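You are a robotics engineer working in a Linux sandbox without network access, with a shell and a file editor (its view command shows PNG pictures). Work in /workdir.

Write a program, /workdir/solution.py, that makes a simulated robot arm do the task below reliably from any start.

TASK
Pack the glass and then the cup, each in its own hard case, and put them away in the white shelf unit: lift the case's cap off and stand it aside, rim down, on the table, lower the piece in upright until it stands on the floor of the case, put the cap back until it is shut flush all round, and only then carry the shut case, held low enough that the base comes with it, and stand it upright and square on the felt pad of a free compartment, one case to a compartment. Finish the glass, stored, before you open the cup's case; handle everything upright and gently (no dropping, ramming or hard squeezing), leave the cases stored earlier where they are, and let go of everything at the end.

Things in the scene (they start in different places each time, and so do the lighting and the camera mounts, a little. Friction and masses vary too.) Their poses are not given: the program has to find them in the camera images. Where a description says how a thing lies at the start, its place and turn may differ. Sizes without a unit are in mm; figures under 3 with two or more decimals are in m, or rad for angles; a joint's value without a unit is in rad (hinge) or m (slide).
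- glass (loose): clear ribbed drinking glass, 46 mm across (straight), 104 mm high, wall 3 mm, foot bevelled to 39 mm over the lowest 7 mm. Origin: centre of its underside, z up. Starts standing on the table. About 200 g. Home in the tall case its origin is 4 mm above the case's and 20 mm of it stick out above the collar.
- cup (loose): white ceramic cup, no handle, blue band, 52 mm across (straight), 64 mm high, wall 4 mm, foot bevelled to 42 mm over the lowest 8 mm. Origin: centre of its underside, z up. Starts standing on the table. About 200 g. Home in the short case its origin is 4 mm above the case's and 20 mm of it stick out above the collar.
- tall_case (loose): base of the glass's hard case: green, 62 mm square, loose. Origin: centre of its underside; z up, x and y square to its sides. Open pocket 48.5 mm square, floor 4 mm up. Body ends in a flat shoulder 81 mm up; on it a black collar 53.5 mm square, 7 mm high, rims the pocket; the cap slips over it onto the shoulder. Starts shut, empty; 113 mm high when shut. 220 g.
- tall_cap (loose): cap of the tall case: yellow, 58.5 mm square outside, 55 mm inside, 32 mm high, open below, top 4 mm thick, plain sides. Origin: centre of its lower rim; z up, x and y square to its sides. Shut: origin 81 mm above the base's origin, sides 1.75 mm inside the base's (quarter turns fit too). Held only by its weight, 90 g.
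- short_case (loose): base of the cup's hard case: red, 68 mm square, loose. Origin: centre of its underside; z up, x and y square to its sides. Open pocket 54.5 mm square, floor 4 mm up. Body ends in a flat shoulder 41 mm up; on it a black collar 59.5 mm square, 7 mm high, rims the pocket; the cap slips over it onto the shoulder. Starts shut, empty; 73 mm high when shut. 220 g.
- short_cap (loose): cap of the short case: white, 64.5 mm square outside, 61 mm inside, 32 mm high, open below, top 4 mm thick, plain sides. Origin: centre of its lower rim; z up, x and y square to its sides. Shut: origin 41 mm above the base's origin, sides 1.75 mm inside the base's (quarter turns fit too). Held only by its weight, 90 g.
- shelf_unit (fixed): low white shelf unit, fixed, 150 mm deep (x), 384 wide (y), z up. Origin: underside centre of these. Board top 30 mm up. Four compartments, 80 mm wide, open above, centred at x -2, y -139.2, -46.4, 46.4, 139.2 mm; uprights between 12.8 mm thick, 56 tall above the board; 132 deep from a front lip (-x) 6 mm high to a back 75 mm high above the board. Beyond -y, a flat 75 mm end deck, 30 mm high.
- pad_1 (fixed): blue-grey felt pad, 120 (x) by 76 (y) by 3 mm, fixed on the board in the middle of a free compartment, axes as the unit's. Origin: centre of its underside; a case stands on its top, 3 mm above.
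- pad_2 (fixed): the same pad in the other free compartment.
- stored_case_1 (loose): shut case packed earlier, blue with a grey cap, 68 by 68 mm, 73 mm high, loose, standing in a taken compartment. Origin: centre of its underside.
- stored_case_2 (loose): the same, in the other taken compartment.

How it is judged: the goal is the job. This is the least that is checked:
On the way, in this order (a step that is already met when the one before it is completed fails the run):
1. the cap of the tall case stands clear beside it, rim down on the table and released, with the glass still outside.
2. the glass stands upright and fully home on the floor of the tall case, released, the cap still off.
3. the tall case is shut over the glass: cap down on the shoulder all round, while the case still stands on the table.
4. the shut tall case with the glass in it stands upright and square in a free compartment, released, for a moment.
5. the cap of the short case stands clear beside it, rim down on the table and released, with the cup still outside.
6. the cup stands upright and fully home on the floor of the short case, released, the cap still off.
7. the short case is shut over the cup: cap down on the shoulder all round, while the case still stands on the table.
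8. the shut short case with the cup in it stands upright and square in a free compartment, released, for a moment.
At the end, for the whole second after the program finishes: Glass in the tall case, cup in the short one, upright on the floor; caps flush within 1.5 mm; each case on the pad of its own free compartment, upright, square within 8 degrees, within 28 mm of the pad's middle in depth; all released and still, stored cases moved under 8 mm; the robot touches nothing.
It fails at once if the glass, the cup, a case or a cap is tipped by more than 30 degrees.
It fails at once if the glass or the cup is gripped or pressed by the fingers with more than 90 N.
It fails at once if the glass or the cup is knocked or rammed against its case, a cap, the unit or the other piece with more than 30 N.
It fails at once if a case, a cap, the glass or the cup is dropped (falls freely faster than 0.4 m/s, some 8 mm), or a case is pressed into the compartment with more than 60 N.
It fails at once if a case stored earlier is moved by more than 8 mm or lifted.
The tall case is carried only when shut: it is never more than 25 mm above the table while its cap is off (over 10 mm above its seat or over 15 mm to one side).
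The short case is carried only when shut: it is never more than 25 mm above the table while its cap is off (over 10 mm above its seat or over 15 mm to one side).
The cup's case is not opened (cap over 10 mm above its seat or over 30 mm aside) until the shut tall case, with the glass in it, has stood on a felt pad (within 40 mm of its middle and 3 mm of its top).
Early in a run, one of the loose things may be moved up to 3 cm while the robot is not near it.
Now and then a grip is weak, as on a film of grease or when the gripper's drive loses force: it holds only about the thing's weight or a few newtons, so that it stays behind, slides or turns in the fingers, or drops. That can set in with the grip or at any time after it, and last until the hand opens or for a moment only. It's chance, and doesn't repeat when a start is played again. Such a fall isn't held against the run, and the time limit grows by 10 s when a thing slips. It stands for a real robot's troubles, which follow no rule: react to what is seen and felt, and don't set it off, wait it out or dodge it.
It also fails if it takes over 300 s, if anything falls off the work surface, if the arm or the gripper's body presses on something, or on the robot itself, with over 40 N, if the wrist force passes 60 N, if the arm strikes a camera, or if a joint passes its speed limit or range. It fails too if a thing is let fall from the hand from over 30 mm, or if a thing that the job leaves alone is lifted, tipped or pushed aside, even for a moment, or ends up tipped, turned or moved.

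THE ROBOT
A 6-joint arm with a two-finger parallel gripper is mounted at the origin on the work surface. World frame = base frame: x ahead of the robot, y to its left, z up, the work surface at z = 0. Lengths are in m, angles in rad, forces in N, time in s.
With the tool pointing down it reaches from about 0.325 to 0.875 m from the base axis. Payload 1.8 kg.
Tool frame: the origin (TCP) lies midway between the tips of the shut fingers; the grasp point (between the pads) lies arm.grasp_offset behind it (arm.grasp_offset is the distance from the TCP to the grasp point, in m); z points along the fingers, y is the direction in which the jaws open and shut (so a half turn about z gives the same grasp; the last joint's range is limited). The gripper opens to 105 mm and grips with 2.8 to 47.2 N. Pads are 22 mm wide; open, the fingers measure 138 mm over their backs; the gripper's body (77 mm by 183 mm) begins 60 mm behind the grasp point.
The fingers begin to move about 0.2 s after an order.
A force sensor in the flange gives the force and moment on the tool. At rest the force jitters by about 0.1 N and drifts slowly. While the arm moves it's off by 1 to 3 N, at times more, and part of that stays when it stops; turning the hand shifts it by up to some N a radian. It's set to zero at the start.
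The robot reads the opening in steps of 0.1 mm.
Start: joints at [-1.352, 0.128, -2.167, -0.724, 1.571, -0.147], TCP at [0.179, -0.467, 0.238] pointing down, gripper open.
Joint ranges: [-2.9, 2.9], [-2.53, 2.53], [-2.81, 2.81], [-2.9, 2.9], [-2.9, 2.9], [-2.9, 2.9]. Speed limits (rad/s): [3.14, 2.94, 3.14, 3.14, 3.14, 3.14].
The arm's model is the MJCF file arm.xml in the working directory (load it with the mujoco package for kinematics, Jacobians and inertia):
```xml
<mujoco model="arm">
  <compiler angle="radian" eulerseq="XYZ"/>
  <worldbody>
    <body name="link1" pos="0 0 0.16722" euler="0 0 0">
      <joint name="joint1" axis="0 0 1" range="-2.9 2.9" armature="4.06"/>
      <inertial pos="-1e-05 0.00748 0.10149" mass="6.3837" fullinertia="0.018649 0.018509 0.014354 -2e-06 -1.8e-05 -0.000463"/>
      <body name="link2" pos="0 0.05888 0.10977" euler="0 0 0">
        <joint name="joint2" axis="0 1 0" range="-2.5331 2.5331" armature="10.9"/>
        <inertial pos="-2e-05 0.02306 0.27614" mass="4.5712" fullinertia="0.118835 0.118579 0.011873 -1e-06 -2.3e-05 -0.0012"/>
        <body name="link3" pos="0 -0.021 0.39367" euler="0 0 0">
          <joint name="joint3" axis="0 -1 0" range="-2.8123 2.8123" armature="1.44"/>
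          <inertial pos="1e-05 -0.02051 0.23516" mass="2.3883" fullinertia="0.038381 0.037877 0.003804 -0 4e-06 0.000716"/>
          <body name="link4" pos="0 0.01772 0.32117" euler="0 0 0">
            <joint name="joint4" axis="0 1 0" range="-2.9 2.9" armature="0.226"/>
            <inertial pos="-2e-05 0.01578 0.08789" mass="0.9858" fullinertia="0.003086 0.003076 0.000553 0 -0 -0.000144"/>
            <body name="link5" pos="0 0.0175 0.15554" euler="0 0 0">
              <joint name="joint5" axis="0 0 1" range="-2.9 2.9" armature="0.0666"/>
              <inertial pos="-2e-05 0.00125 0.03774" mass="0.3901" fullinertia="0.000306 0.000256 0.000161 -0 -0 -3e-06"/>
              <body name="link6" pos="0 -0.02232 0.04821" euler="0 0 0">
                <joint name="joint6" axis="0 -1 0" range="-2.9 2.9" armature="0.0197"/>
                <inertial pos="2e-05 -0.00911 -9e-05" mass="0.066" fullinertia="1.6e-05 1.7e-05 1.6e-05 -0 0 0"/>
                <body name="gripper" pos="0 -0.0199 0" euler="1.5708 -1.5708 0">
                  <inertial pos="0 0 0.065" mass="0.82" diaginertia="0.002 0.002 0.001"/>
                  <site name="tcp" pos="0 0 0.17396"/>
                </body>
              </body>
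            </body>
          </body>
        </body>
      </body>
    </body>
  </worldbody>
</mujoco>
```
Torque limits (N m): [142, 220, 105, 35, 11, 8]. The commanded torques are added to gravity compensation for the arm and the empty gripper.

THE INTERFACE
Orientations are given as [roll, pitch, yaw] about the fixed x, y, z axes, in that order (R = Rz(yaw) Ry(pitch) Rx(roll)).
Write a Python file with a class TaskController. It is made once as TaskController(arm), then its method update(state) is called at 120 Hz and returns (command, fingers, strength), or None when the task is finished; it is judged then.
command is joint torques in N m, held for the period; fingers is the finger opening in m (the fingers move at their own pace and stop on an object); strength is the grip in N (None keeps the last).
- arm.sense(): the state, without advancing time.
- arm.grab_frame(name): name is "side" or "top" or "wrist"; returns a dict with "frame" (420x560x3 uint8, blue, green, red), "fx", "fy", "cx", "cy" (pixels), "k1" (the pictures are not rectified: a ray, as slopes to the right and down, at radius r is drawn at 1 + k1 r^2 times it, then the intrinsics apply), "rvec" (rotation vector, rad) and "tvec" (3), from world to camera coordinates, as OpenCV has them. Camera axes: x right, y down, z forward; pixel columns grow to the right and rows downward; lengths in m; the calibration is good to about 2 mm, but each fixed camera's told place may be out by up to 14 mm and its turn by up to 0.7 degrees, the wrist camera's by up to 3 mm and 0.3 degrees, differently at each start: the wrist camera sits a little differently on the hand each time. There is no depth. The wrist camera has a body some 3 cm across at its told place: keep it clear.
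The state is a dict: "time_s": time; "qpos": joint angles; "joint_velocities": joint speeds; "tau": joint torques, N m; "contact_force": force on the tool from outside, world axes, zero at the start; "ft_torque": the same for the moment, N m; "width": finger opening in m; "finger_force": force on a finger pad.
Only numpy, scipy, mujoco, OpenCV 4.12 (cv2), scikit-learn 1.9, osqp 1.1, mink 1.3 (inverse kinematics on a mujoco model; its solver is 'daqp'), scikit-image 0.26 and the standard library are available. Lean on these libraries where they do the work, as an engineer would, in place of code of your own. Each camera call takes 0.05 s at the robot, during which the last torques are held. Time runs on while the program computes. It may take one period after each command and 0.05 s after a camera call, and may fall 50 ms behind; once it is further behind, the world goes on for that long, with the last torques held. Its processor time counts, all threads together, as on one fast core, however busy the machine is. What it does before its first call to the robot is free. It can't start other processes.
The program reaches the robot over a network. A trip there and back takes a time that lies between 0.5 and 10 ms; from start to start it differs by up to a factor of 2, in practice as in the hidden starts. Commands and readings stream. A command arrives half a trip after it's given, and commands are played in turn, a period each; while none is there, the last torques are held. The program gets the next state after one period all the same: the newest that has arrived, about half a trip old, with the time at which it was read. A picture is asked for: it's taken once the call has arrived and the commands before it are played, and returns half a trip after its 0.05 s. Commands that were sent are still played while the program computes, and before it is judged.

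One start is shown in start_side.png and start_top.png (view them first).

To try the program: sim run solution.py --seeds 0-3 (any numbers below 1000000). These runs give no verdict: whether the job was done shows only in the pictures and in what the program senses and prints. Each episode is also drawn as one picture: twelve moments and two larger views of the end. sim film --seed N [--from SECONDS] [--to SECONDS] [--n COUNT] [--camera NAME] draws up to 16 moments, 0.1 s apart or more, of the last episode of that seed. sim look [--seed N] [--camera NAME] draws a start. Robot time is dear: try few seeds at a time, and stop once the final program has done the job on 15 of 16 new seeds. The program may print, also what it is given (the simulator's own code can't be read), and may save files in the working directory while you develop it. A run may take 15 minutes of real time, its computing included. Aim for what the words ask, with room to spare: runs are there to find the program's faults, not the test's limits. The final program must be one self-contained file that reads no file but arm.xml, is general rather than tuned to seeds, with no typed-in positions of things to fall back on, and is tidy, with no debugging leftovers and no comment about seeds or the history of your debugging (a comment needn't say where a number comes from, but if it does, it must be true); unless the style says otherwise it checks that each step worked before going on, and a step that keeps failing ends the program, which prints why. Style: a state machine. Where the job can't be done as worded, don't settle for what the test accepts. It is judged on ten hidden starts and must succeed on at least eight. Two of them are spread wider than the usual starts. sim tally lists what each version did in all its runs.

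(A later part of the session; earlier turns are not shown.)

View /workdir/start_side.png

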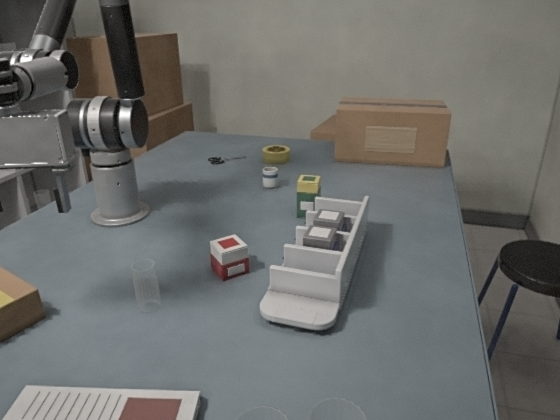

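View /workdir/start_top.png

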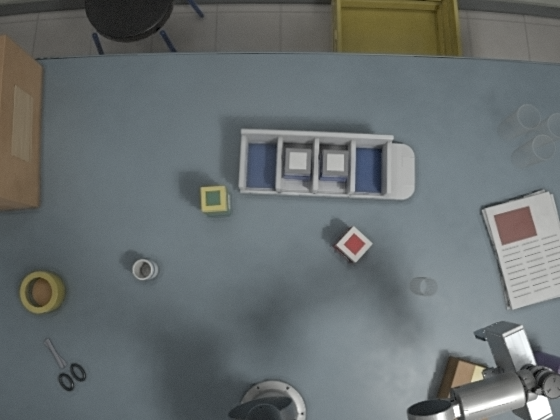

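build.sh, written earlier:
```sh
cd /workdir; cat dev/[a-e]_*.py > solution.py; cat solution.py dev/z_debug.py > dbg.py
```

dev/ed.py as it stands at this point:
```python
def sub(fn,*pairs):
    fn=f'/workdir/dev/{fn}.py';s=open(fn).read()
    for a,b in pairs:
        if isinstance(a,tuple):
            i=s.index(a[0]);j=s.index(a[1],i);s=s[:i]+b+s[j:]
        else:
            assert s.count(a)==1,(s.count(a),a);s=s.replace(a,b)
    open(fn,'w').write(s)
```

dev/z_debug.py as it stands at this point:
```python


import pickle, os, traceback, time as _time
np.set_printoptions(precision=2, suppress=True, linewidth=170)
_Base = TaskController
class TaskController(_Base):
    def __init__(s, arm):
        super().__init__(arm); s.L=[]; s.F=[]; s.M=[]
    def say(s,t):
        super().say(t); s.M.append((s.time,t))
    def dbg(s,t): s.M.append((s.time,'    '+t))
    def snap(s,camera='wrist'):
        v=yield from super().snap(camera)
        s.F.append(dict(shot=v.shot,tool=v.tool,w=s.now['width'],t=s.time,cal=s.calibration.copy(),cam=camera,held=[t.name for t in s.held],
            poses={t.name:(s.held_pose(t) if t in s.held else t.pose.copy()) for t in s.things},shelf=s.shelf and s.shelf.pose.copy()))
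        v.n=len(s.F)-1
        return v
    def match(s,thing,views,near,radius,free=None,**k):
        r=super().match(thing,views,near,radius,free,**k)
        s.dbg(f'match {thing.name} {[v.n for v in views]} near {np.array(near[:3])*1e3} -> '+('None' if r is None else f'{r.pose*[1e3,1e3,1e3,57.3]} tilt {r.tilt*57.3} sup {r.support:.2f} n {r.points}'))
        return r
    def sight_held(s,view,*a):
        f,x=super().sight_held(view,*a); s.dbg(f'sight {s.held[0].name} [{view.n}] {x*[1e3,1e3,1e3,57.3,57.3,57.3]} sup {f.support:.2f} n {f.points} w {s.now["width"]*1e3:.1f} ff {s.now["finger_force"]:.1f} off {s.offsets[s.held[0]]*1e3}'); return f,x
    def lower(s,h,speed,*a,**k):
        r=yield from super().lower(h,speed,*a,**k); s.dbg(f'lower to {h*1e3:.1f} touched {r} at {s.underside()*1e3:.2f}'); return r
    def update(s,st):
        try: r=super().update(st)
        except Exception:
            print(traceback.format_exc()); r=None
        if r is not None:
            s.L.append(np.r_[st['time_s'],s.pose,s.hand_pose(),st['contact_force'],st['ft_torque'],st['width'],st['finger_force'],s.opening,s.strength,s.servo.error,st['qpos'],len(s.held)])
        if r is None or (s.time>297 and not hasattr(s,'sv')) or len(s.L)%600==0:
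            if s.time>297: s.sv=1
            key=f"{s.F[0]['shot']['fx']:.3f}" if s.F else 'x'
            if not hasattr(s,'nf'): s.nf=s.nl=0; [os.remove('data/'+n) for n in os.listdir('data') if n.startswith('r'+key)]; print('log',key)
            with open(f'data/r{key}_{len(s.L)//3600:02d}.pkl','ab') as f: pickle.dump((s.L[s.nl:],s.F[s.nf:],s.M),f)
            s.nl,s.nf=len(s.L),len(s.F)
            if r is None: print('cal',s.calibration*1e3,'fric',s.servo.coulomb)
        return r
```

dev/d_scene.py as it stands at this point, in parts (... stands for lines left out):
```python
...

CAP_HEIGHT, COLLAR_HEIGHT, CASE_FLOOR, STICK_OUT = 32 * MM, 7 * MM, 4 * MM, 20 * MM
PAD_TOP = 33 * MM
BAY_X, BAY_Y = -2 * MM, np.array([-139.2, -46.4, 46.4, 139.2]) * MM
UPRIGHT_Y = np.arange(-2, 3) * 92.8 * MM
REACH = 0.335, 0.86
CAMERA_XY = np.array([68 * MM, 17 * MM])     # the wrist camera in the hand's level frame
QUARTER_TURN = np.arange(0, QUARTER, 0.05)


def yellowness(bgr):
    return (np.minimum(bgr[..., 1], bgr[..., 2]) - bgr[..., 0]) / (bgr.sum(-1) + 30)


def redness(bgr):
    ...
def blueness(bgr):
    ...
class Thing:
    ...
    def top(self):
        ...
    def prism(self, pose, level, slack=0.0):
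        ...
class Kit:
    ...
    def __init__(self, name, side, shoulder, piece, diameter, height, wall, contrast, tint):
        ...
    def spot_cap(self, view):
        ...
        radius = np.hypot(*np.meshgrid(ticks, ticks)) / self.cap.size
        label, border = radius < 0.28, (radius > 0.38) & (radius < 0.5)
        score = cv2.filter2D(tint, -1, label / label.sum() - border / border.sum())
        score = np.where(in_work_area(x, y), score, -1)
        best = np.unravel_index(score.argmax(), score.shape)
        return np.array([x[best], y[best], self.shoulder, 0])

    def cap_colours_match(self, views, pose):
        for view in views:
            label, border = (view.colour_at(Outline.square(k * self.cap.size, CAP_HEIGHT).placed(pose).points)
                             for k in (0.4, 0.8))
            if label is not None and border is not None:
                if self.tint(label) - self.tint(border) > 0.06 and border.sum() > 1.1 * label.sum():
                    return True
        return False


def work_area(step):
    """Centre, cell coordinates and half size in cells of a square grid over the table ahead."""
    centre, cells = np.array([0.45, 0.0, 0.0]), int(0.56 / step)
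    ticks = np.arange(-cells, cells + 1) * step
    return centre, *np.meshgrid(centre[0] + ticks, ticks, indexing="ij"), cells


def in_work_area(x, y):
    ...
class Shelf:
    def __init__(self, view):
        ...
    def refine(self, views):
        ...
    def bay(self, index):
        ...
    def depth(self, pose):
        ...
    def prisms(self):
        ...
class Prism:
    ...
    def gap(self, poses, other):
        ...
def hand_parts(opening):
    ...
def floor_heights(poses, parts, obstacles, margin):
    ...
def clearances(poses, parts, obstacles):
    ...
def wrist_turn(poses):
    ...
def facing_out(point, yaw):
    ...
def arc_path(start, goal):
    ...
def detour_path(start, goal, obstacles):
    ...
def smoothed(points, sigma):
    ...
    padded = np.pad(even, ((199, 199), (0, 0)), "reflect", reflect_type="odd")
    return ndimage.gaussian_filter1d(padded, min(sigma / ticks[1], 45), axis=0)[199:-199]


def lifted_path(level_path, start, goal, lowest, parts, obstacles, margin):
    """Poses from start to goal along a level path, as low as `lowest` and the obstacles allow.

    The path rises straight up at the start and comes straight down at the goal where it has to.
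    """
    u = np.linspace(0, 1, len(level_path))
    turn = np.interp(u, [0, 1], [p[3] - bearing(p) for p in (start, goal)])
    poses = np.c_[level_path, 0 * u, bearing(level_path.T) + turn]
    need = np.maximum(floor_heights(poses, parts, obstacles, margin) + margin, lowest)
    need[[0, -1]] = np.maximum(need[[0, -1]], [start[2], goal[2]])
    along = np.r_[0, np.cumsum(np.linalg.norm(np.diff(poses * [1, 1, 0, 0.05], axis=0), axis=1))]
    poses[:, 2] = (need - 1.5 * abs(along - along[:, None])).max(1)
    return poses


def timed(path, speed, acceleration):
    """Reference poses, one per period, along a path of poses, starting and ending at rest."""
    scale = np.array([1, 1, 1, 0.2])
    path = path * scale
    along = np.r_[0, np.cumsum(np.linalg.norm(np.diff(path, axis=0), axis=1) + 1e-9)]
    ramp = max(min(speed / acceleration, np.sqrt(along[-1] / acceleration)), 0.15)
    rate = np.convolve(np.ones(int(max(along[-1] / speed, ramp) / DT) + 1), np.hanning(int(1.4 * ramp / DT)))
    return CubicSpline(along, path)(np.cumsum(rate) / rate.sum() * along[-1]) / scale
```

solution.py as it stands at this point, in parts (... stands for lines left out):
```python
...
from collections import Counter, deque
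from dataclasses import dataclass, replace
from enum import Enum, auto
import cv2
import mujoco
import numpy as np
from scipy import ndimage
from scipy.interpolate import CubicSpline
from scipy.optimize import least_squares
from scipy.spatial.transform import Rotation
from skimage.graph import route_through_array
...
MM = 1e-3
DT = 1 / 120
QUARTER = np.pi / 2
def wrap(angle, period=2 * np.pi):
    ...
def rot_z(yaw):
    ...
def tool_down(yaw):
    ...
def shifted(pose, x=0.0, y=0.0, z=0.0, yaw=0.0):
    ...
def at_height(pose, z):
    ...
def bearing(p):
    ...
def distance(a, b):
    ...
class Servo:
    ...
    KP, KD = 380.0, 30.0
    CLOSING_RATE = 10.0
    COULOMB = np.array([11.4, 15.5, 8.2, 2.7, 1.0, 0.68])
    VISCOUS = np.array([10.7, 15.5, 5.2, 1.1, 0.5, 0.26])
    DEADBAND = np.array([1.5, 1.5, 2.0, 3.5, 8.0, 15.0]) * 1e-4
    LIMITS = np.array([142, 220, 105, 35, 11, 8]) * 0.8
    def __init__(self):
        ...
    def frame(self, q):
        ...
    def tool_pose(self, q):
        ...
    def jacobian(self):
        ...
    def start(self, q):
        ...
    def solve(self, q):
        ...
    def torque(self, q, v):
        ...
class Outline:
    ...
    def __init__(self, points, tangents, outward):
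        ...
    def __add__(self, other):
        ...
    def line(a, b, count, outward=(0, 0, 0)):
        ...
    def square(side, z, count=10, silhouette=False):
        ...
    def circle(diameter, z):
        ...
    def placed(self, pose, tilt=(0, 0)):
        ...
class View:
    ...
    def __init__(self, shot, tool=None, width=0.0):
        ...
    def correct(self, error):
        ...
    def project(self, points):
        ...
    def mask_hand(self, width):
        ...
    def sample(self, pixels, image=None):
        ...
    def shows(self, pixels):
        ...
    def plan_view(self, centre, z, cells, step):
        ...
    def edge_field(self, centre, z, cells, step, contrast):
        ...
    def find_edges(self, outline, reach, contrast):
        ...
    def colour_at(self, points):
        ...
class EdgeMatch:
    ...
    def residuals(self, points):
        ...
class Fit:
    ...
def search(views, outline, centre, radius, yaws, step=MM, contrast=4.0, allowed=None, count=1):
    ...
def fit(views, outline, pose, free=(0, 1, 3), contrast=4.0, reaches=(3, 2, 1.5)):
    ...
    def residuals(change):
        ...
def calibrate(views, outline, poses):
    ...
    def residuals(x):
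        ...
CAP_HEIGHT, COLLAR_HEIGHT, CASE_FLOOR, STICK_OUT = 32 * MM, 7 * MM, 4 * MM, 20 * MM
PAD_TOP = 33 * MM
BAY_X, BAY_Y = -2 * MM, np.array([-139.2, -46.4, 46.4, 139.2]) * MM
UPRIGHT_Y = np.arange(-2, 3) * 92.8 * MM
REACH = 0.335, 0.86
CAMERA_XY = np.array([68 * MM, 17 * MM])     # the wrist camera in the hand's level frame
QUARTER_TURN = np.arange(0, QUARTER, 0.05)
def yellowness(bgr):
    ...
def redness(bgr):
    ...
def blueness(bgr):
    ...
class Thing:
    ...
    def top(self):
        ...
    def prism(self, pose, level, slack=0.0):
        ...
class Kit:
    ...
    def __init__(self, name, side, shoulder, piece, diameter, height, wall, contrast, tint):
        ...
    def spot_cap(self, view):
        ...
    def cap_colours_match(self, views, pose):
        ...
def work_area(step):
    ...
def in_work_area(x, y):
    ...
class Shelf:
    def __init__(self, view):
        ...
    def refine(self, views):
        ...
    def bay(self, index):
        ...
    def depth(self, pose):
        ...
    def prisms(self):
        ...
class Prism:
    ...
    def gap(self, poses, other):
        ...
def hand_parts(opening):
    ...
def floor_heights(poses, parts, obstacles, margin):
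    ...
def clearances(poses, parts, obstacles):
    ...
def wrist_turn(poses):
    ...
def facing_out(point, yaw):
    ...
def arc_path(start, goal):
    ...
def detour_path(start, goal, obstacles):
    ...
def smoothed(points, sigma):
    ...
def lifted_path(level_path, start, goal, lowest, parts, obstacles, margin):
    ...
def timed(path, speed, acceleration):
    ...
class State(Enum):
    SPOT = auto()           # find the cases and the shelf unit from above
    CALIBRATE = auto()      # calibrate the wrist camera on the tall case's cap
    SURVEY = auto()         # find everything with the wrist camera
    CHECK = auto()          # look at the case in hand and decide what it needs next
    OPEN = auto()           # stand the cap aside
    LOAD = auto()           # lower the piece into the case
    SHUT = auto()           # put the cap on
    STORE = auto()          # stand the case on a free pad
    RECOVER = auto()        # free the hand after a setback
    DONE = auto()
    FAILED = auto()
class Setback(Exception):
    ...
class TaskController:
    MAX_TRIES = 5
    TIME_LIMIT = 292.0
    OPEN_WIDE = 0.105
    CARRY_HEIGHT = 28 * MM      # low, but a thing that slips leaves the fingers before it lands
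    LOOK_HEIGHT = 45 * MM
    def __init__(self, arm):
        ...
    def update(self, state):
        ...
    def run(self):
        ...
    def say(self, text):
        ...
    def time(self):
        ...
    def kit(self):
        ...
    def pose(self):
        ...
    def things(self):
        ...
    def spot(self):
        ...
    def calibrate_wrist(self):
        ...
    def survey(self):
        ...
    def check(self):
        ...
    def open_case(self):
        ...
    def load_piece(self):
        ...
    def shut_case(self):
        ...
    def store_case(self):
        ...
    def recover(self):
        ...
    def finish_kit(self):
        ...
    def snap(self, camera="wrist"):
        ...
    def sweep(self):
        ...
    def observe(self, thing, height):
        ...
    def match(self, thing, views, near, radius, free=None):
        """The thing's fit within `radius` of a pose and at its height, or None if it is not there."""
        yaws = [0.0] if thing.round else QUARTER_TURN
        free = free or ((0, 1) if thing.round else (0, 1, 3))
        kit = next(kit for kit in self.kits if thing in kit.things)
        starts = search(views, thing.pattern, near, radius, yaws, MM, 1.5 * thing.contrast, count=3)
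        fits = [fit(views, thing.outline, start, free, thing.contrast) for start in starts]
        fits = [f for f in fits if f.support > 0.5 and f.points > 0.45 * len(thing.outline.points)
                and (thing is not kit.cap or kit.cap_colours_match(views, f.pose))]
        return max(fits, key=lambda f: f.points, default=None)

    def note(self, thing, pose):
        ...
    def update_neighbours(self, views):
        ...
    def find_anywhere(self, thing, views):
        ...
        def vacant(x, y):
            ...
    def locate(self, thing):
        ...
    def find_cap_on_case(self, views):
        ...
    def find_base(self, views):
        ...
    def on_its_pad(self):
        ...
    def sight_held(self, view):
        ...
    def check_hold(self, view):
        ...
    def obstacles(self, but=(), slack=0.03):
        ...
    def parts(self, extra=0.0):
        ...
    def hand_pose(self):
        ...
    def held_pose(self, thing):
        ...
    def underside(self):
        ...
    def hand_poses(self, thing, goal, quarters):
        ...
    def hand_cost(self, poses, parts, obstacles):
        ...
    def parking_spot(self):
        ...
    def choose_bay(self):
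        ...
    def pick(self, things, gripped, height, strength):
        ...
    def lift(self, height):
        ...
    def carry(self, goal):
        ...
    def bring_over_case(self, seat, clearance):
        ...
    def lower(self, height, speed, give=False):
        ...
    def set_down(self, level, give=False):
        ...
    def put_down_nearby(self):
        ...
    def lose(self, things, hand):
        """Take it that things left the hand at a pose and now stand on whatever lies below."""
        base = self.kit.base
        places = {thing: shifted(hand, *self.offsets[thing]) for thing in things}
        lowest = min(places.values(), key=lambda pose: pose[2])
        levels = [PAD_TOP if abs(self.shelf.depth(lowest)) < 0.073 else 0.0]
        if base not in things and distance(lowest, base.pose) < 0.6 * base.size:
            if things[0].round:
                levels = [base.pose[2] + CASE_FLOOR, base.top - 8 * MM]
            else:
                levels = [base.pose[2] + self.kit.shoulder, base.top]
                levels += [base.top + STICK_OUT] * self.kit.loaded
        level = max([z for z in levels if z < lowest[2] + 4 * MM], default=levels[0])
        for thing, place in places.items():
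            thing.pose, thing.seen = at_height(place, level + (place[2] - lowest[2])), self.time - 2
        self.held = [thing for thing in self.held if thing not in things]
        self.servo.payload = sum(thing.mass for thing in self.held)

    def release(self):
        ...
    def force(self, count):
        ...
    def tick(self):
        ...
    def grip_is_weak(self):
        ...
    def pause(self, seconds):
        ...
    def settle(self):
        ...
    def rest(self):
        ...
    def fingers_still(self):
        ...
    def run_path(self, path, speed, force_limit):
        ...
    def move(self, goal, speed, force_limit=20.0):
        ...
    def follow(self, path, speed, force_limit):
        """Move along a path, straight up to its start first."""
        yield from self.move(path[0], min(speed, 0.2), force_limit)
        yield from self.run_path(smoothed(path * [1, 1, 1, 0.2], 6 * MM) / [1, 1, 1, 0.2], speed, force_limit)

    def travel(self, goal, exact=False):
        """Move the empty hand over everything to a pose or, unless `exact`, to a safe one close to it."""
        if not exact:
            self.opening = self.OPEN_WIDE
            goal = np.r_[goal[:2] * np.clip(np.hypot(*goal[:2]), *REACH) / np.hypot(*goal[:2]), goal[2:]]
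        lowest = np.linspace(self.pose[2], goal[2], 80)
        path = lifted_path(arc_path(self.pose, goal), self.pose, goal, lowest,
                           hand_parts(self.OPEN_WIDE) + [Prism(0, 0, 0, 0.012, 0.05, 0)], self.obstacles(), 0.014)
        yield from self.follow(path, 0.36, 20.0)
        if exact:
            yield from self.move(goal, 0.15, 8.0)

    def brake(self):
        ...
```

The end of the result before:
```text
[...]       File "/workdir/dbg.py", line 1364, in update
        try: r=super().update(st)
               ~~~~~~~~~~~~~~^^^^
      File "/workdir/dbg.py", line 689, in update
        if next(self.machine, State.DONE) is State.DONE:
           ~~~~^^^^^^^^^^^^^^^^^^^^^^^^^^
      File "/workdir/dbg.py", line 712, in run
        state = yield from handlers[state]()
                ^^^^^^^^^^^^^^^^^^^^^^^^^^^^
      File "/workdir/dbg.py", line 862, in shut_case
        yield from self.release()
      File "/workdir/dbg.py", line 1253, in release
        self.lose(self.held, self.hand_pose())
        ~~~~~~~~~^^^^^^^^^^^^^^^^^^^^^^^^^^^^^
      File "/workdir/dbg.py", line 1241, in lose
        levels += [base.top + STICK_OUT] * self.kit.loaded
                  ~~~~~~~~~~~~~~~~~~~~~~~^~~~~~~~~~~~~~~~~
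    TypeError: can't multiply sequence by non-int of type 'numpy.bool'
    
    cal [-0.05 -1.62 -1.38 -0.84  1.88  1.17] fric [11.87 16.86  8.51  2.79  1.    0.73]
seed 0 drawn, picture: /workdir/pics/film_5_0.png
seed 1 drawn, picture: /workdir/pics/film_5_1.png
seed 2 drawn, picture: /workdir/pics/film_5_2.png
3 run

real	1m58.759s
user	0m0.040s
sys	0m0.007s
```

```bash
cd /workdir; rm data/r*; python - <<'E'
import sys;sys.path.insert(0,'/workdir/dev')
from ed import sub
sub('e_task',("                levels += [base.top + STICK_OUT] * self.kit.loaded\n","                levels += [base.top + STICK_OUT] if self.kit.loaded else []\n"))
sub('z_debug',("""f"{s.F[0]['shot']['fx']:.3f}" if""","""f"{int(abs(s.F[0]['shot']['tvec']).sum()*1e5)%10000:04d}" if"""),
("        super().say(t); s.M","        ('case)' in t and 'RECOVER' not in t) or super().say(t); s.M"))
E
sh dev/build.sh; time sim run dbg.py --seeds 1-3
```

```text
seed 1: ran (118.05 s, 7.99 s of it while the program computed)
  peaks (forces smoothed over 0.04 s; joint_speed as a share of its limit): {'wrist_N': 7.62, 'joint_speed': 0.6}
  printed:
    log 9443
      96.9 s  setback: the fingers did not close squarely on the short cap
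      96.9 s  RECOVER (short case)
     102.4 s  setback: the fingers did not close squarely on the short cap
     102.4 s  RECOVER (short case)
     107.9 s  setback: the fingers did not close squarely on the short cap
     107.9 s  RECOVER (short case)
     113.6 s  setback: the fingers did not close squarely on the short cap
     113.6 s  RECOVER (short case)
     116.5 s  giving up: OPEN keeps failing for the short case (the fingers did not close squarely on the short cap)
    cal [ 2.18 -0.7  -0.31 -2.12 -0.47 -3.01] fric [11.95 16.98  8.82  2.84  1.    0.73]
seed 2: ran (114.96 s, 7.89 s of it while the program computed)
  peaks (forces smoothed over 0.04 s; joint_speed as a share of its limit): {'wrist_N': 6.93, 'joint_speed': 0.59}
  printed:
    log 3673
      94.1 s  setback: the fingers did not close squarely on the short cap
      94.1 s  RECOVER (short case)
      99.9 s  setback: the fingers did not close squarely on the short cap
      99.9 s  RECOVER (short case)
     105.3 s  setback: the fingers did not close squarely on the short cap
     105.3 s  RECOVER (short case)
     110.6 s  setback: the fingers did not close squarely on the short cap
     110.6 s  RECOVER (short case)
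     113.3 s  giving up: OPEN keeps failing for the short case (the fingers did not close squarely on the short cap)
    cal [-0.06 -1.62 -1.39 -0.84  1.86  1.01] fric [11.8  15.33  8.5   2.83  1.    0.73]
seed 3: ran (132.91 s, 7.87 s of it while the program computed)
  peaks (forces smoothed over 0.04 s; joint_speed as a share of its limit): {'wrist_N': 10.67, 'joint_speed': 0.6}
  printed:
    log 0972
      72.9 s  setback: the tall cap has shifted in the hand
      72.9 s  RECOVER (tall case)
     110.7 s  setback: the fingers did not close squarely on the short cap
     110.7 s  RECOVER (short case)
     116.5 s  setback: the fingers did not close squarely on the short cap
     116.5 s  RECOVER (short case)
     122.2 s  setback: the fingers did not close squarely on the short cap
     122.2 s  RECOVER (short case)
     128.1 s  setback: the fingers did not close squarely on the short cap
     128.1 s  RECOVER (short case)
     131.0 s  giving up: OPEN keeps failing for the short case (the fingers did not close squarely on the short cap)
    cal [-0.16  0.39  0.79 -2.08 -1.68 -2.7 ] fric [11.81 14.79  8.41  2.83  1.    0.72]
seed 1 drawn, picture: /workdir/pics/film_8_1.png
seed 2 drawn, picture: /workdir/pics/film_8_2.png
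seed 3 drawn, picture: /workdir/pics/film_8_3.png
3 run

real	2m34.442s
user	0m0.036s
sys	0m0.004s
```

```bash
cd /workdir; python - <<'E'
exec(open('dev/lib.py').read())
L,F,M=load('0972');msgs([m for m in M if 'None' not in m[1]],0,112);trace(L,18,112)
print(L[(L[:,0]>110.5)][0,15:19])
E
```

View /workdir/p.png

View /workdir/pics/film_8_3.png

```text
   0.0 SPOT (tall case)
   0.4     match tall cap [0] near [ 456. -414.   81.] -> [ 456.35 -414.42   81.     37.4 ] tilt [0. 0.] sup 1.00 n 56
   0.4     match short cap [0] near [ 476. -104.   41.] -> [ 474.71 -102.86   41.     35.04] tilt [0. 0.] sup 1.00 n 56
   0.4 CALIBRATE (tall case)
   2.5     match tall cap [1] near [ 456.35 -414.42   81.  ] -> [ 454.75 -402.99   81.     37.76] tilt [0. 0.] sup 1.00 n 56
   3.5     match tall cap [2] near [ 454.75 -402.99   81.  ] -> [ 454.31 -402.78   81.     37.85] tilt [0. 0.] sup 1.00 n 56
   4.9     match tall cap [3] near [ 454.31 -402.78   81.  ] -> [ 454.64 -402.75   81.     37.58] tilt [0. 0.] sup 1.00 n 56
   6.3     match tall cap [4] near [ 454.64 -402.75   81.  ] -> [ 454.28 -402.5    81.     37.8 ] tilt [0. 0.] sup 1.00 n 56
   7.6     match tall cap [5] near [ 454.28 -402.5    81.  ] -> [ 453.97 -402.41   81.     37.88] tilt [0. 0.] sup 1.00 n 56
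   7.6 SURVEY (tall case)
  15.4     match short cap [6, 7, 8, 9, 10, 11] near [ 474.71 -102.86   41.  ] -> [472.89 -93.4   41.    34.52] tilt [0. 0.] sup 0.92 n 178
  15.4     match tall cap [6, 7, 8, 9, 10, 11] near [ 454.25 -402.65   81.  ] -> [ 454.2  -402.67   81.     37.57] tilt [0. 0.] sup 1.00 n 56
  15.4     match cup [6, 7, 8, 9, 10, 11] near [510.  20.   0.] -> [509.05  20.1    0.     0.  ] tilt [0. 0.] sup 0.94 n 446
  15.4     match glass [6, 7, 8, 9, 10, 11] near [300. 270.   0.] -> [301.49 270.96   0.     0.  ] tilt [0. 0.] sup 0.80 n 99
  15.4 CHECK (tall case)
  21.8     match tall cap [12, 13] near [ 454.2  -402.67   81.  ] -> [ 454.28 -401.73   81.07   37.48] tilt [ 1.64 -0.04] sup 1.00 n 112
  21.8     match tall cap [12, 13] near [ 454.2  -402.67   88.  ] -> [ 454.28 -401.73   81.07   37.47] tilt [ 1.64 -0.04] sup 1.00 n 112
  21.8     match tall cap [12, 13] near [ 454.2  -402.67   97.  ] -> [ 454.31 -401.74   81.08   37.47] tilt [ 1.62 -0.1 ] sup 1.00 n 112
  21.8 OPEN (tall case)
  24.6     sight tall cap [14] [ -1.01  -0.37 -10.25   0.1   -0.51   1.52] sup 1.00 n 56 w 58.4 ff 12.0 off [ 0.04  0.   -9.97  0.  ]
  25.2     sight tall cap [15] [ -1.01  -0.38 -10.26   0.12  -0.49   1.52] sup 1.00 n 56 w 58.4 ff 12.0 off [ 0.04  0.   -9.97  0.  ]
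  27.6     lower to 4.0 touched False at 4.11
  28.4     lower to -3.0 touched True at -0.04
  31.0     match tall cap [16, 17] near [ 367.47 -313.01    0.  ] -> [ 367.18 -312.82    0.     49.58] tilt [0. 0.] sup 1.00 n 112
  31.0 CHECK (tall case)
  32.9     match tall cap [18, 19] near [ 367.18 -312.82    0.  ] -> [ 367.29 -312.8     0.     49.87] tilt [0. 0.] sup 1.00 n 92
  32.9     match tall case [18, 19] near [ 454.25 -402.64    0.  ] -> [ 454.3  -402.76    0.     37.62] tilt [0. 0.] sup 0.80 n 78
  32.9 LOAD (tall case)
  37.2     match glass [20, 21] near [301.49 270.96   0.  ] -> [302.01 271.04   0.     0.  ] tilt [0. 0.] sup 0.82 n 158
  37.2     match glass [20, 21] near [302.01 271.04   0.  ] -> [302.01 271.05   0.     0.  ] tilt [0. 0.] sup 0.81 n 156
  39.6     sight glass [22] [ -0.58  -0.15 -88.86   0.     0.     0.  ] sup 0.77 n 54 w 45.5 ff 14.0 off [ -0.23   0.   -87.97   0.  ]
  40.5     sight glass [23] [ -0.54  -0.13 -88.73   0.     0.     0.  ] sup 0.73 n 51 w 45.5 ff 14.0 off [ -0.23   0.   -87.97   0.  ]
  47.0     sight glass [24] [ -0.41   0.21 -88.56   0.     0.     0.  ] sup 0.79 n 57 w 45.5 ff 14.0 off [ -0.23   0.   -87.97   0.  ]
  47.0     match tall case [24] near [ 454.3  -402.76    0.  ] -> [ 454.31 -402.63    0.     37.51] tilt [0. 0.] sup 0.96 n 54
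  49.6     lower to 78.0 touched False at 77.96
  51.6     lower to 8.0 touched False at 7.96
  52.5     lower to 1.0 touched True at 4.02
  53.5 CHECK (tall case)
  55.1     match tall case [25, 26] near [ 454.31 -402.63    0.  ] -> [ 454.15 -402.49    0.     37.59] tilt [0. 0.] sup 0.92 n 77
  55.1     match glass [25, 26] near [ 454.15 -402.49    4.  ] -> [ 454.78 -402.59    4.2     0.  ] tilt [0. 0.] sup 0.94 n 181
  55.1 SHUT (tall case)
  57.2     match tall cap [27, 28] near [ 367.29 -312.8     0.  ] -> [ 367.22 -312.91    0.     49.56] tilt [0. 0.] sup 1.00 n 112
  57.2     match tall cap [27, 28] near [ 367.22 -312.91    0.  ] -> [ 367.22 -312.9     0.     49.57] tilt [0. 0.] sup 1.00 n 112
  60.0     sight tall cap [29] [ -0.95  -0.37 -10.27   0.14  -0.58   1.29] sup 1.00 n 56 w 58.4 ff 14.0 off [ -0.07   0.   -10.02   0.  ]
  60.8     sight tall cap [30] [ -1.01  -0.37 -10.33   0.13  -0.57   1.36] sup 1.00 n 56 w 58.4 ff 14.0 off [ -0.07   0.   -10.02   0.  ]
  62.4     sight tall cap [31] [ -0.99  -0.49 -10.32   0.22  -0.69   1.39] sup 1.00 n 56 w 58.4 ff 14.0 off [ -0.07   0.   -10.02   2.25]
  62.4     match tall case [31] near [ 454.15 -402.49    0.  ] -> [ 454.22 -402.57    0.     37.39] tilt [0. 0.] sup 0.86 n 48
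  64.8     lower to 91.0 touched False at 90.93
  66.3     lower to 79.0 touched True at 81.04
  67.3 CHECK (tall case)
  68.9     match tall cap [32, 33] near [ 454.67 -403.11   81.  ] -> [ 454.2  -402.65   81.     37.36] tilt [0. 0.] sup 1.00 n 112
  68.9     match tall cap [32, 33] near [ 454.22 -402.57   81.  ] -> [ 453.76 -401.57   81.28   37.21] tilt [1.92 0.8 ] sup 1.00 n 112
  68.9     match tall cap [32, 33] near [ 454.22 -402.57   88.  ] -> [ 453.79 -401.53   81.28   37.21] tilt [2.01 0.76] sup 1.00 n 112
  68.9     match tall cap [32, 33] near [ 454.22 -402.57   97.  ] -> [ 453.75 -401.67   81.34   37.22] tilt [1.8  0.88] sup 1.00 n 112
  68.9 STORE (tall case)
  72.1     sight tall cap [34] [ 0.31  0.02 20.09 -0.23  0.04 -0.14] sup 1.00 n 24 w 61.9 ff 28.0 off [ 0.18  0.   20.03  0.  ]
  72.9     sight tall cap [35] [ 0.39 -0.11 17.97 -0.36 -0.19 -0.15] sup 1.00 n 26 w 61.9 ff 28.0 off [ 0.18  0.   20.03  0.  ]
  72.9 setback: the tall cap has shifted in the hand
  72.9 RECOVER (tall case)
  74.9     lower to -3.0 touched True at 2.25
  76.1 CHECK (tall case)
  77.7     match tall cap [36, 37] near [ 454.3  -402.79   81.  ] -> [ 454.08 -402.3    80.93   37.11] tilt [ 0.49 -0.13] sup 1.00 n 112
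  77.7     match tall cap [36, 37] near [ 454.3  -402.79   88.  ] -> [ 454.15 -402.25   80.93   37.1 ] tilt [ 0.58 -0.26] sup 1.00 n 112
  77.7     match tall cap [36, 37] near [ 454.3  -402.79   97.  ] -> [ 454.11 -402.34   80.95   37.12] tilt [ 0.4  -0.17] sup 1.00 n 112
  77.7 STORE (tall case)
  80.6     sight tall cap [38] [ 0.27  0.05 20.19 -0.18  0.05  0.06] sup 1.00 n 24 w 61.9 ff 28.0 off [ 0.23  0.   20.05  0.  ]
  81.4     sight tall cap [39] [ 0.14  0.05 20.15 -0.17  0.01  0.19] sup 1.00 n 24 w 61.9 ff 28.0 off [ 0.23  0.   20.05  0.  ]
  86.7     sight tall cap [40] [ 0.01  0.07 20.12 -0.23  0.06 -0.15] sup 1.00 n 24 w 61.9 ff 28.0 off [ 0.23  0.   20.05 -3.05]
  89.0     lower to 37.0 touched False at 36.82
  89.8     lower to 30.0 touched True at 33.04
  91.1 CHECK (tall case)
  92.6     match cup [41, 42] near [509.05  20.1    0.  ] -> [508.71  19.89   0.     0.  ] tilt [0. 0.] sup 0.84 n 119
  92.6     match tall cap [41, 42] near [656.34 133.05 114.  ] -> [656.3  134.23 113.99   1.42] tilt [ 1.11 -0.65] sup 1.00 n 112
  92.6     match tall cap [41, 42] near [656.34 133.05 121.  ] -> [656.29 134.23 113.99   1.42] tilt [ 1.1  -0.64] sup 1.00 n 112
  92.6     match tall cap [41, 42] near [656.34 133.05 130.  ] -> [656.91 130.62 115.65   1.48] tilt [-5.57 -1.62] sup 0.94 n 105
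  92.6     match tall cap [41, 42] near [656.34 133.05 141.  ] -> [661.68 131.6  145.55   1.76] tilt [7.76 1.42] sup 0.52 n 58
  92.6 CHECK (short case)
  95.7     match cup [43, 44] near [508.71  19.89   0.  ] -> [509.25  20.23   0.     0.  ] tilt [0. 0.] sup 0.65 n 125
  95.7     match short cap [43, 44] near [472.89 -93.4   41.  ] -> [473.7  -93.56  40.64  34.49] tilt [-0.14 -1.53] sup 1.00 n 112
  95.7     match short cap [43, 44] near [472.89 -93.4   48.  ] -> [473.72 -93.58  40.65  34.49] tilt [-0.19 -1.57] sup 1.00 n 112
  95.7     match short cap [43, 44] near [472.89 -93.4   57.  ] -> [473.22 -97.38  43.93  35.26] tilt [-6.7   0.02] sup 0.69 n 77
  95.7     match short cap [43, 44] near [472.89 -93.4   68.  ] -> [473.73 -98.51  52.73  35.21] tilt [-8.99  1.62] sup 0.59 n 66
  95.7 OPEN (short case)
  98.8     sight short cap [45] [ -0.81  -0.02 -10.82  -0.09   0.28   0.83] sup 1.00 n 56 w 64.5 ff 12.0 off [ 0.07  0.   -9.97  0.  ]
  99.4     sight short cap [46] [ -0.85  -0.03 -10.84  -0.08   0.26   0.84] sup 1.00 n 56 w 64.5 ff 12.0 off [ 0.07  0.   -9.97  0.  ]
 102.1     lower to 4.0 touched False at 3.87
 103.0     lower to -3.0 touched True at -0.29
 105.6     match short cap [47, 48] near [ 430.09 -237.43    0.  ] -> [ 429.59 -237.03    0.     61.24] tilt [0. 0.] sup 0.99 n 111
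 105.6 CHECK (short case)
 107.5     match cup [49, 50] near [509.25  20.23   0.  ] -> [509.25  20.23   0.     0.  ] tilt [0. 0.] sup 0.65 n 125
 107.5     match short cap [49, 50] near [ 429.59 -237.03    0.  ] -> [ 429.36 -237.03    0.     61.22] tilt [0. 0.] sup 1.00 n 112
 107.5     match short cap [49, 50] near [472.92 -93.48  41.  ] -> [489.16 -95.33  44.87  35.15] tilt [-3.52 -3.04] sup 0.57 n 64
 107.5     match short cap [49, 50] near [472.92 -93.48  48.  ] -> [476.85 -88.39  47.02  34.43] tilt [ 4.46 -0.81] sup 0.70 n 78
 107.5     match short cap [49, 50] near [472.92 -93.48  57.  ] -> [486.13 -97.6   54.16  34.53] tilt [ 4.11 -8.08] sup 0.55 n 62
 107.5     match short cap [49, 50] near [472.92 -93.48  68.  ] -> [479.25 -89.97  67.49  33.96] tilt [ 0.18 15.93] sup 0.62 n 70
 107.5 OPEN (short case)
 110.7 setback: the fingers did not close squarely on the short cap
 110.7 RECOVER (short case)
[ 0.05  0.    0.05 12.  ]
```

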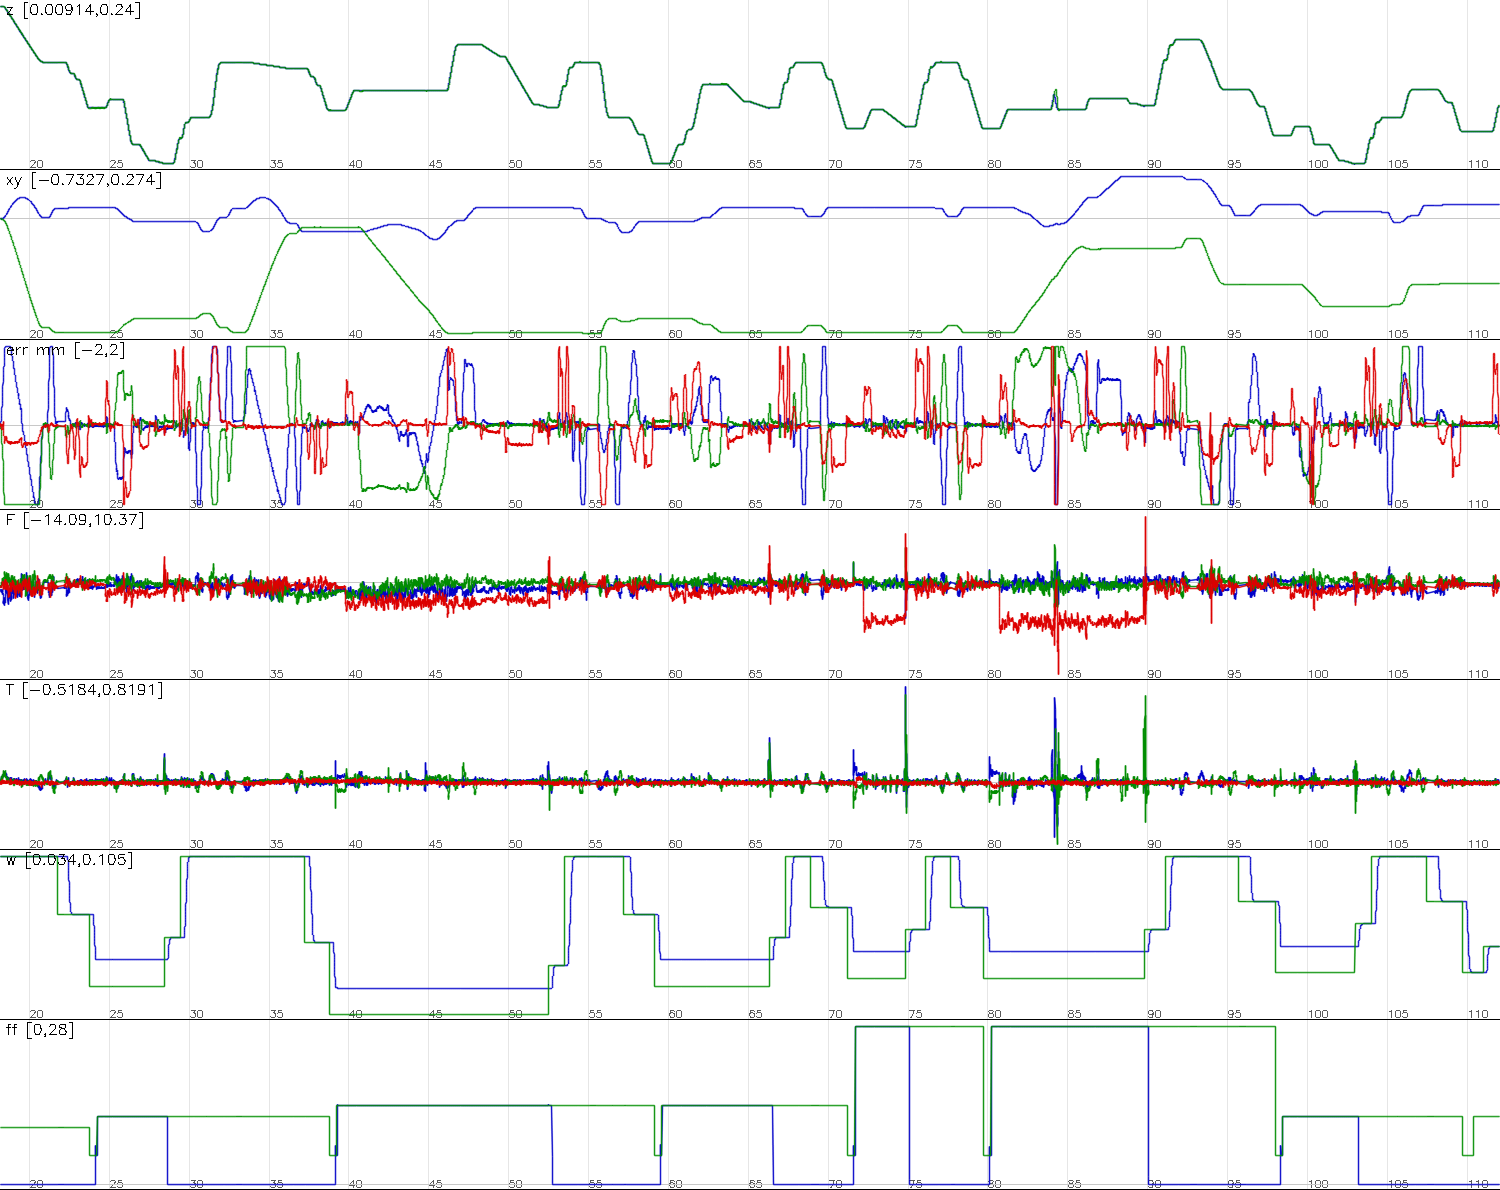

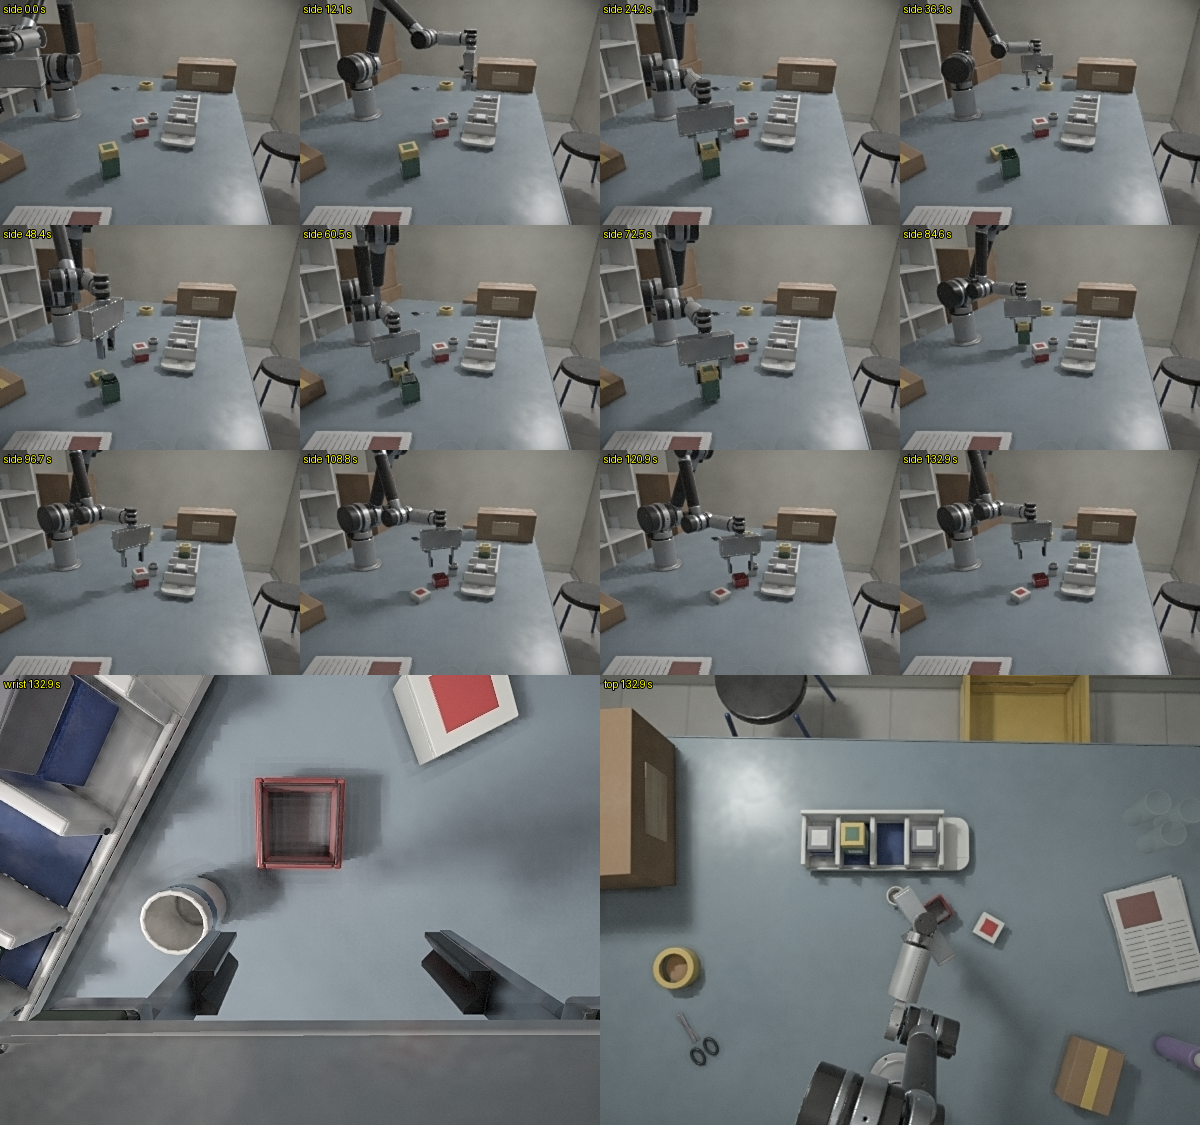

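```bash
cd /workdir; python - <<'E'
import sys;sys.path.insert(0,'/workdir/dev')
from ed import sub
sub('d_scene',
(("    need = np.maximum(floor","def timed"),'''    need = floor_heights(poses, parts, obstacles, margin) + margin
    along = np.r_[0, np.cumsum(np.linalg.norm(np.diff(poses * [1, 1, 0, 0.05], axis=0), axis=1))]
    ramps = need - 1.5 * np.maximum(abs(along - along[:, None]) - 0.012, 0)
    ends = start[2] - 1.5 * along, goal[2] - 1.5 * along[::-1]
    poses[:, 2] = np.maximum(np.max([ramps.max(1), *ends], 0), lowest)
    return poses


'''),
("    The path rises straight up at the start and comes straight down at the goal where it has to.","    Its ends lie higher than start and goal where obstacles are close to them."),
)
s=open('dev/d_scene.py').read()
s=s[:s.index('def timed')]+'''def timed(path, speed, acceleration):
    """Reference poses, one per period, along a path of poses: from rest to rest, slower in bends."""
    along = np.r_[0, np.cumsum(np.linalg.norm(np.diff(path * POSE_SCALE, axis=0), axis=1) + 1e-9)]
    curve = CubicSpline(along, path * POSE_SCALE)
    s = along[-1] * (1 - np.cos(np.linspace(0, np.pi, 240))) / 2
    limit = np.minimum(speed ** 2, 1.5 * acceleration / (np.linalg.norm(curve(s, 2), axis=1) + 1e-6))
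    limit[[0, -1]] = 0
    v = np.sqrt((limit + 2 * acceleration * abs(s - s[:, None])).min(1))
    t = np.r_[0, np.cumsum(2 * np.diff(s) / (v[1:] + v[:-1]))]
    steps = np.convolve(np.diff(np.interp(np.arange(0, t[-1] + DT, DT), t, s)), np.hanning(20))
    return curve(np.cumsum(steps) / steps.sum() * along[-1]) / POSE_SCALE


'''
s=s.replace("QUARTER_TURN =","POSE_SCALE = np.array([1, 1, 1, 0.2])        # a radian of yaw counts as this much travel\nQUARTER_TURN =")
open('dev/d_scene.py','w').write(s)
sub('e_task',("smoothed(path * [1, 1, 1, 0.2], 6 * MM) / [1, 1, 1, 0.2]","smoothed(path * POSE_SCALE, 8 * MM) / POSE_SCALE"),
("""        yield from self.follow(path, 0.36, 20.0)
        if exact:
            yield from self.move(goal, 0.15, 8.0)
""","""        yield from self.follow(path, 0.36, 20.0)
        if exact:
            yield from self.move(goal, 0.15, 10.0)
"""),
("""        fits = [f for f in fits if f.support > 0.5 and f.points > 0.45 * len(thing.outline.points)
                and (thing is not kit.cap or kit.cap_colours_match(views, f.pose))]
""","""        fits = [f for f in fits if f.support > 0.5 and f.points > 0.4 * len(thing.outline.points)]
        if thing is kit.cap:
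            fits = [f for f in fits if f.support > 0.75 and kit.cap_colours_match(views, f)]
"""))
sub('d_scene',(("    def cap_colours_match","def work_area"),'''    def cap_colours_match(self, views, found):
        """Whether some picture shows the cap's coloured label inside its paler border there."""
        rings = [Outline.square(k * self.cap.size, CAP_HEIGHT).placed(found.pose, found.tilt) for k in (0.4, 0.8)]
        for view in views:
            label, border = (view.colour_at(ring.points) for ring in rings)
            if label is not None and border is not None:
                if self.tint(label) - self.tint(border) > 0.08 and border.sum() > 1.05 * label.sum():
                    return True
        return False


'''))
E
sh dev/build.sh; python - <<'E'
exec(open('dev/lib.py').read())
T,th=things()
for key in ('0972','9443','3673'):
  L,F,M=load(key)
  for k in T.kits:
    r=[]
    for f in F[12:50]:
        v=view(f);p=f['poses'][k.cap.name]
        l,b=(v.colour_at(Outline.square(x*k.cap.size,.032).placed(p).points) for x in (.4,.8))
        if l is not None and b is not None: r.append([k.tint(l),k.tint(b),k.tint(l)-k.tint(b),b.sum()/l.sum()])
    print(key,k.name,np.percentile(r,[0,10,50,100],axis=0).T.round(2).tolist())
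E
time sim run dbg.py --seeds 3-6
```

```text
0972 tall [[0.02, 0.03, 0.03, 0.03], [-0.13, -0.13, -0.11, -0.11], [0.14, 0.14, 0.14, 0.15], [1.41, 1.45, 1.5, 2.24]]
0972 short [[0.22, 0.22, 0.23, 0.26], [0.0, 0.0, 0.0, 0.0], [0.22, 0.22, 0.23, 0.26], [1.55, 1.57, 1.66, 1.77]]
9443 tall [[-0.01, 0.01, 0.01, 0.03], [-0.13, -0.12, -0.12, -0.11], [0.11, 0.12, 0.13, 0.15], [1.39, 1.39, 1.45, 2.42]]
9443 short [[0.01, 0.07, 0.21, 0.24], [-0.0, -0.0, 0.0, 0.06], [-0.05, 0.02, 0.21, 0.24], [1.2, 1.31, 1.43, 1.53]]
3673 tall [[0.02, 0.02, 0.03, 0.04], [-0.14, -0.13, -0.12, -0.11], [0.14, 0.14, 0.15, 0.16], [1.4, 1.5, 1.64, 2.49]]
3673 short [[0.04, 0.04, 0.22, 0.23], [0.0, 0.0, 0.0, 0.05], [-0.0, 0.03, 0.22, 0.23], [1.68, 1.69, 1.78, 2.83]]
seed 3: ran (125.62 s, 6.86 s of it while the program computed)
  peaks (forces smoothed over 0.04 s; joint_speed as a share of its limit): {'wrist_N': 7.29, 'joint_speed': 0.58}
  printed:
    log 0972
     124.3 s  done: both cases are packed and stored
    cal [-0.17  0.38  0.79 -2.06 -1.68 -2.9 ] fric [11.82 16.74  8.72  2.83  1.    0.73]
seed 4: ran (20.04 s, 1.57 s of it while the program computed)
  peaks (forces smoothed over 0.04 s; joint_speed as a share of its limit): {'wrist_N': 0.94, 'joint_speed': 0.3}
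  printed:
       4.7 s  setback: the tall cap is not in the wrist picture
    log 8511
       7.6 s  setback: the tall case is not in the overhead picture
      11.6 s  setback: the tall cap is not in the wrist picture
      14.6 s  setback: the tall case is not in the overhead picture
      18.7 s  setback: the tall cap is not in the wrist picture
      18.7 s  giving up: SPOT keeps failing for the tall case (the tall cap is not in the wrist picture)
    cal [0. 0. 0. 0. 0. 0.] fric [11.98 16.33  8.79  2.83  1.    0.75]
seed 5: ran (152.16 s, 7.12 s of it while the program computed)
  peaks (forces smoothed over 0.04 s; joint_speed as a share of its limit): {'wrist_N': 8.09, 'joint_speed': 0.6}
  printed:
    log 8016
     150.8 s  done: both cases are packed and stored
    cal [-0.55  2.8  -0.96 -1.1   0.37  1.3 ] fric [11.81 16.35  8.68  2.84  1.    0.74]
seed 6: ran (173.32 s, 11.16 s of it while the program computed)
  peaks (forces smoothed over 0.04 s; joint_speed as a share of its limit): {'wrist_N': 6.24, 'joint_speed': 0.64}
  printed:
    log 2870
      74.5 s  setback: the tall cap has shifted in the hand
      74.5 s  RECOVER (tall case)
     109.6 s  setback: the fingers did not close squarely on the short cap
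     109.6 s  RECOVER (short case)
     142.7 s  setback: the fingers did not close squarely on the short cap
     142.7 s  RECOVER (short case)
     171.7 s  giving up: OPEN keeps failing for the short case (the fingers did not close squarely on the short cap)
    cal [-0.76 -0.02  1.62 -2.7  -0.6  -3.38] fric [11.85 15.78  8.26  2.83  1.    0.76]
seed 3 drawn, picture: /workdir/pics/film_12_3.png
seed 4 drawn, picture: /workdir/pics/film_12_4.png
seed 5 drawn, picture: /workdir/pics/film_12_5.png
seed 6 drawn, picture: /workdir/pics/film_12_6.png
4 run

real	3m15.656s
user	0m0.031s
sys	0m0.012s
```

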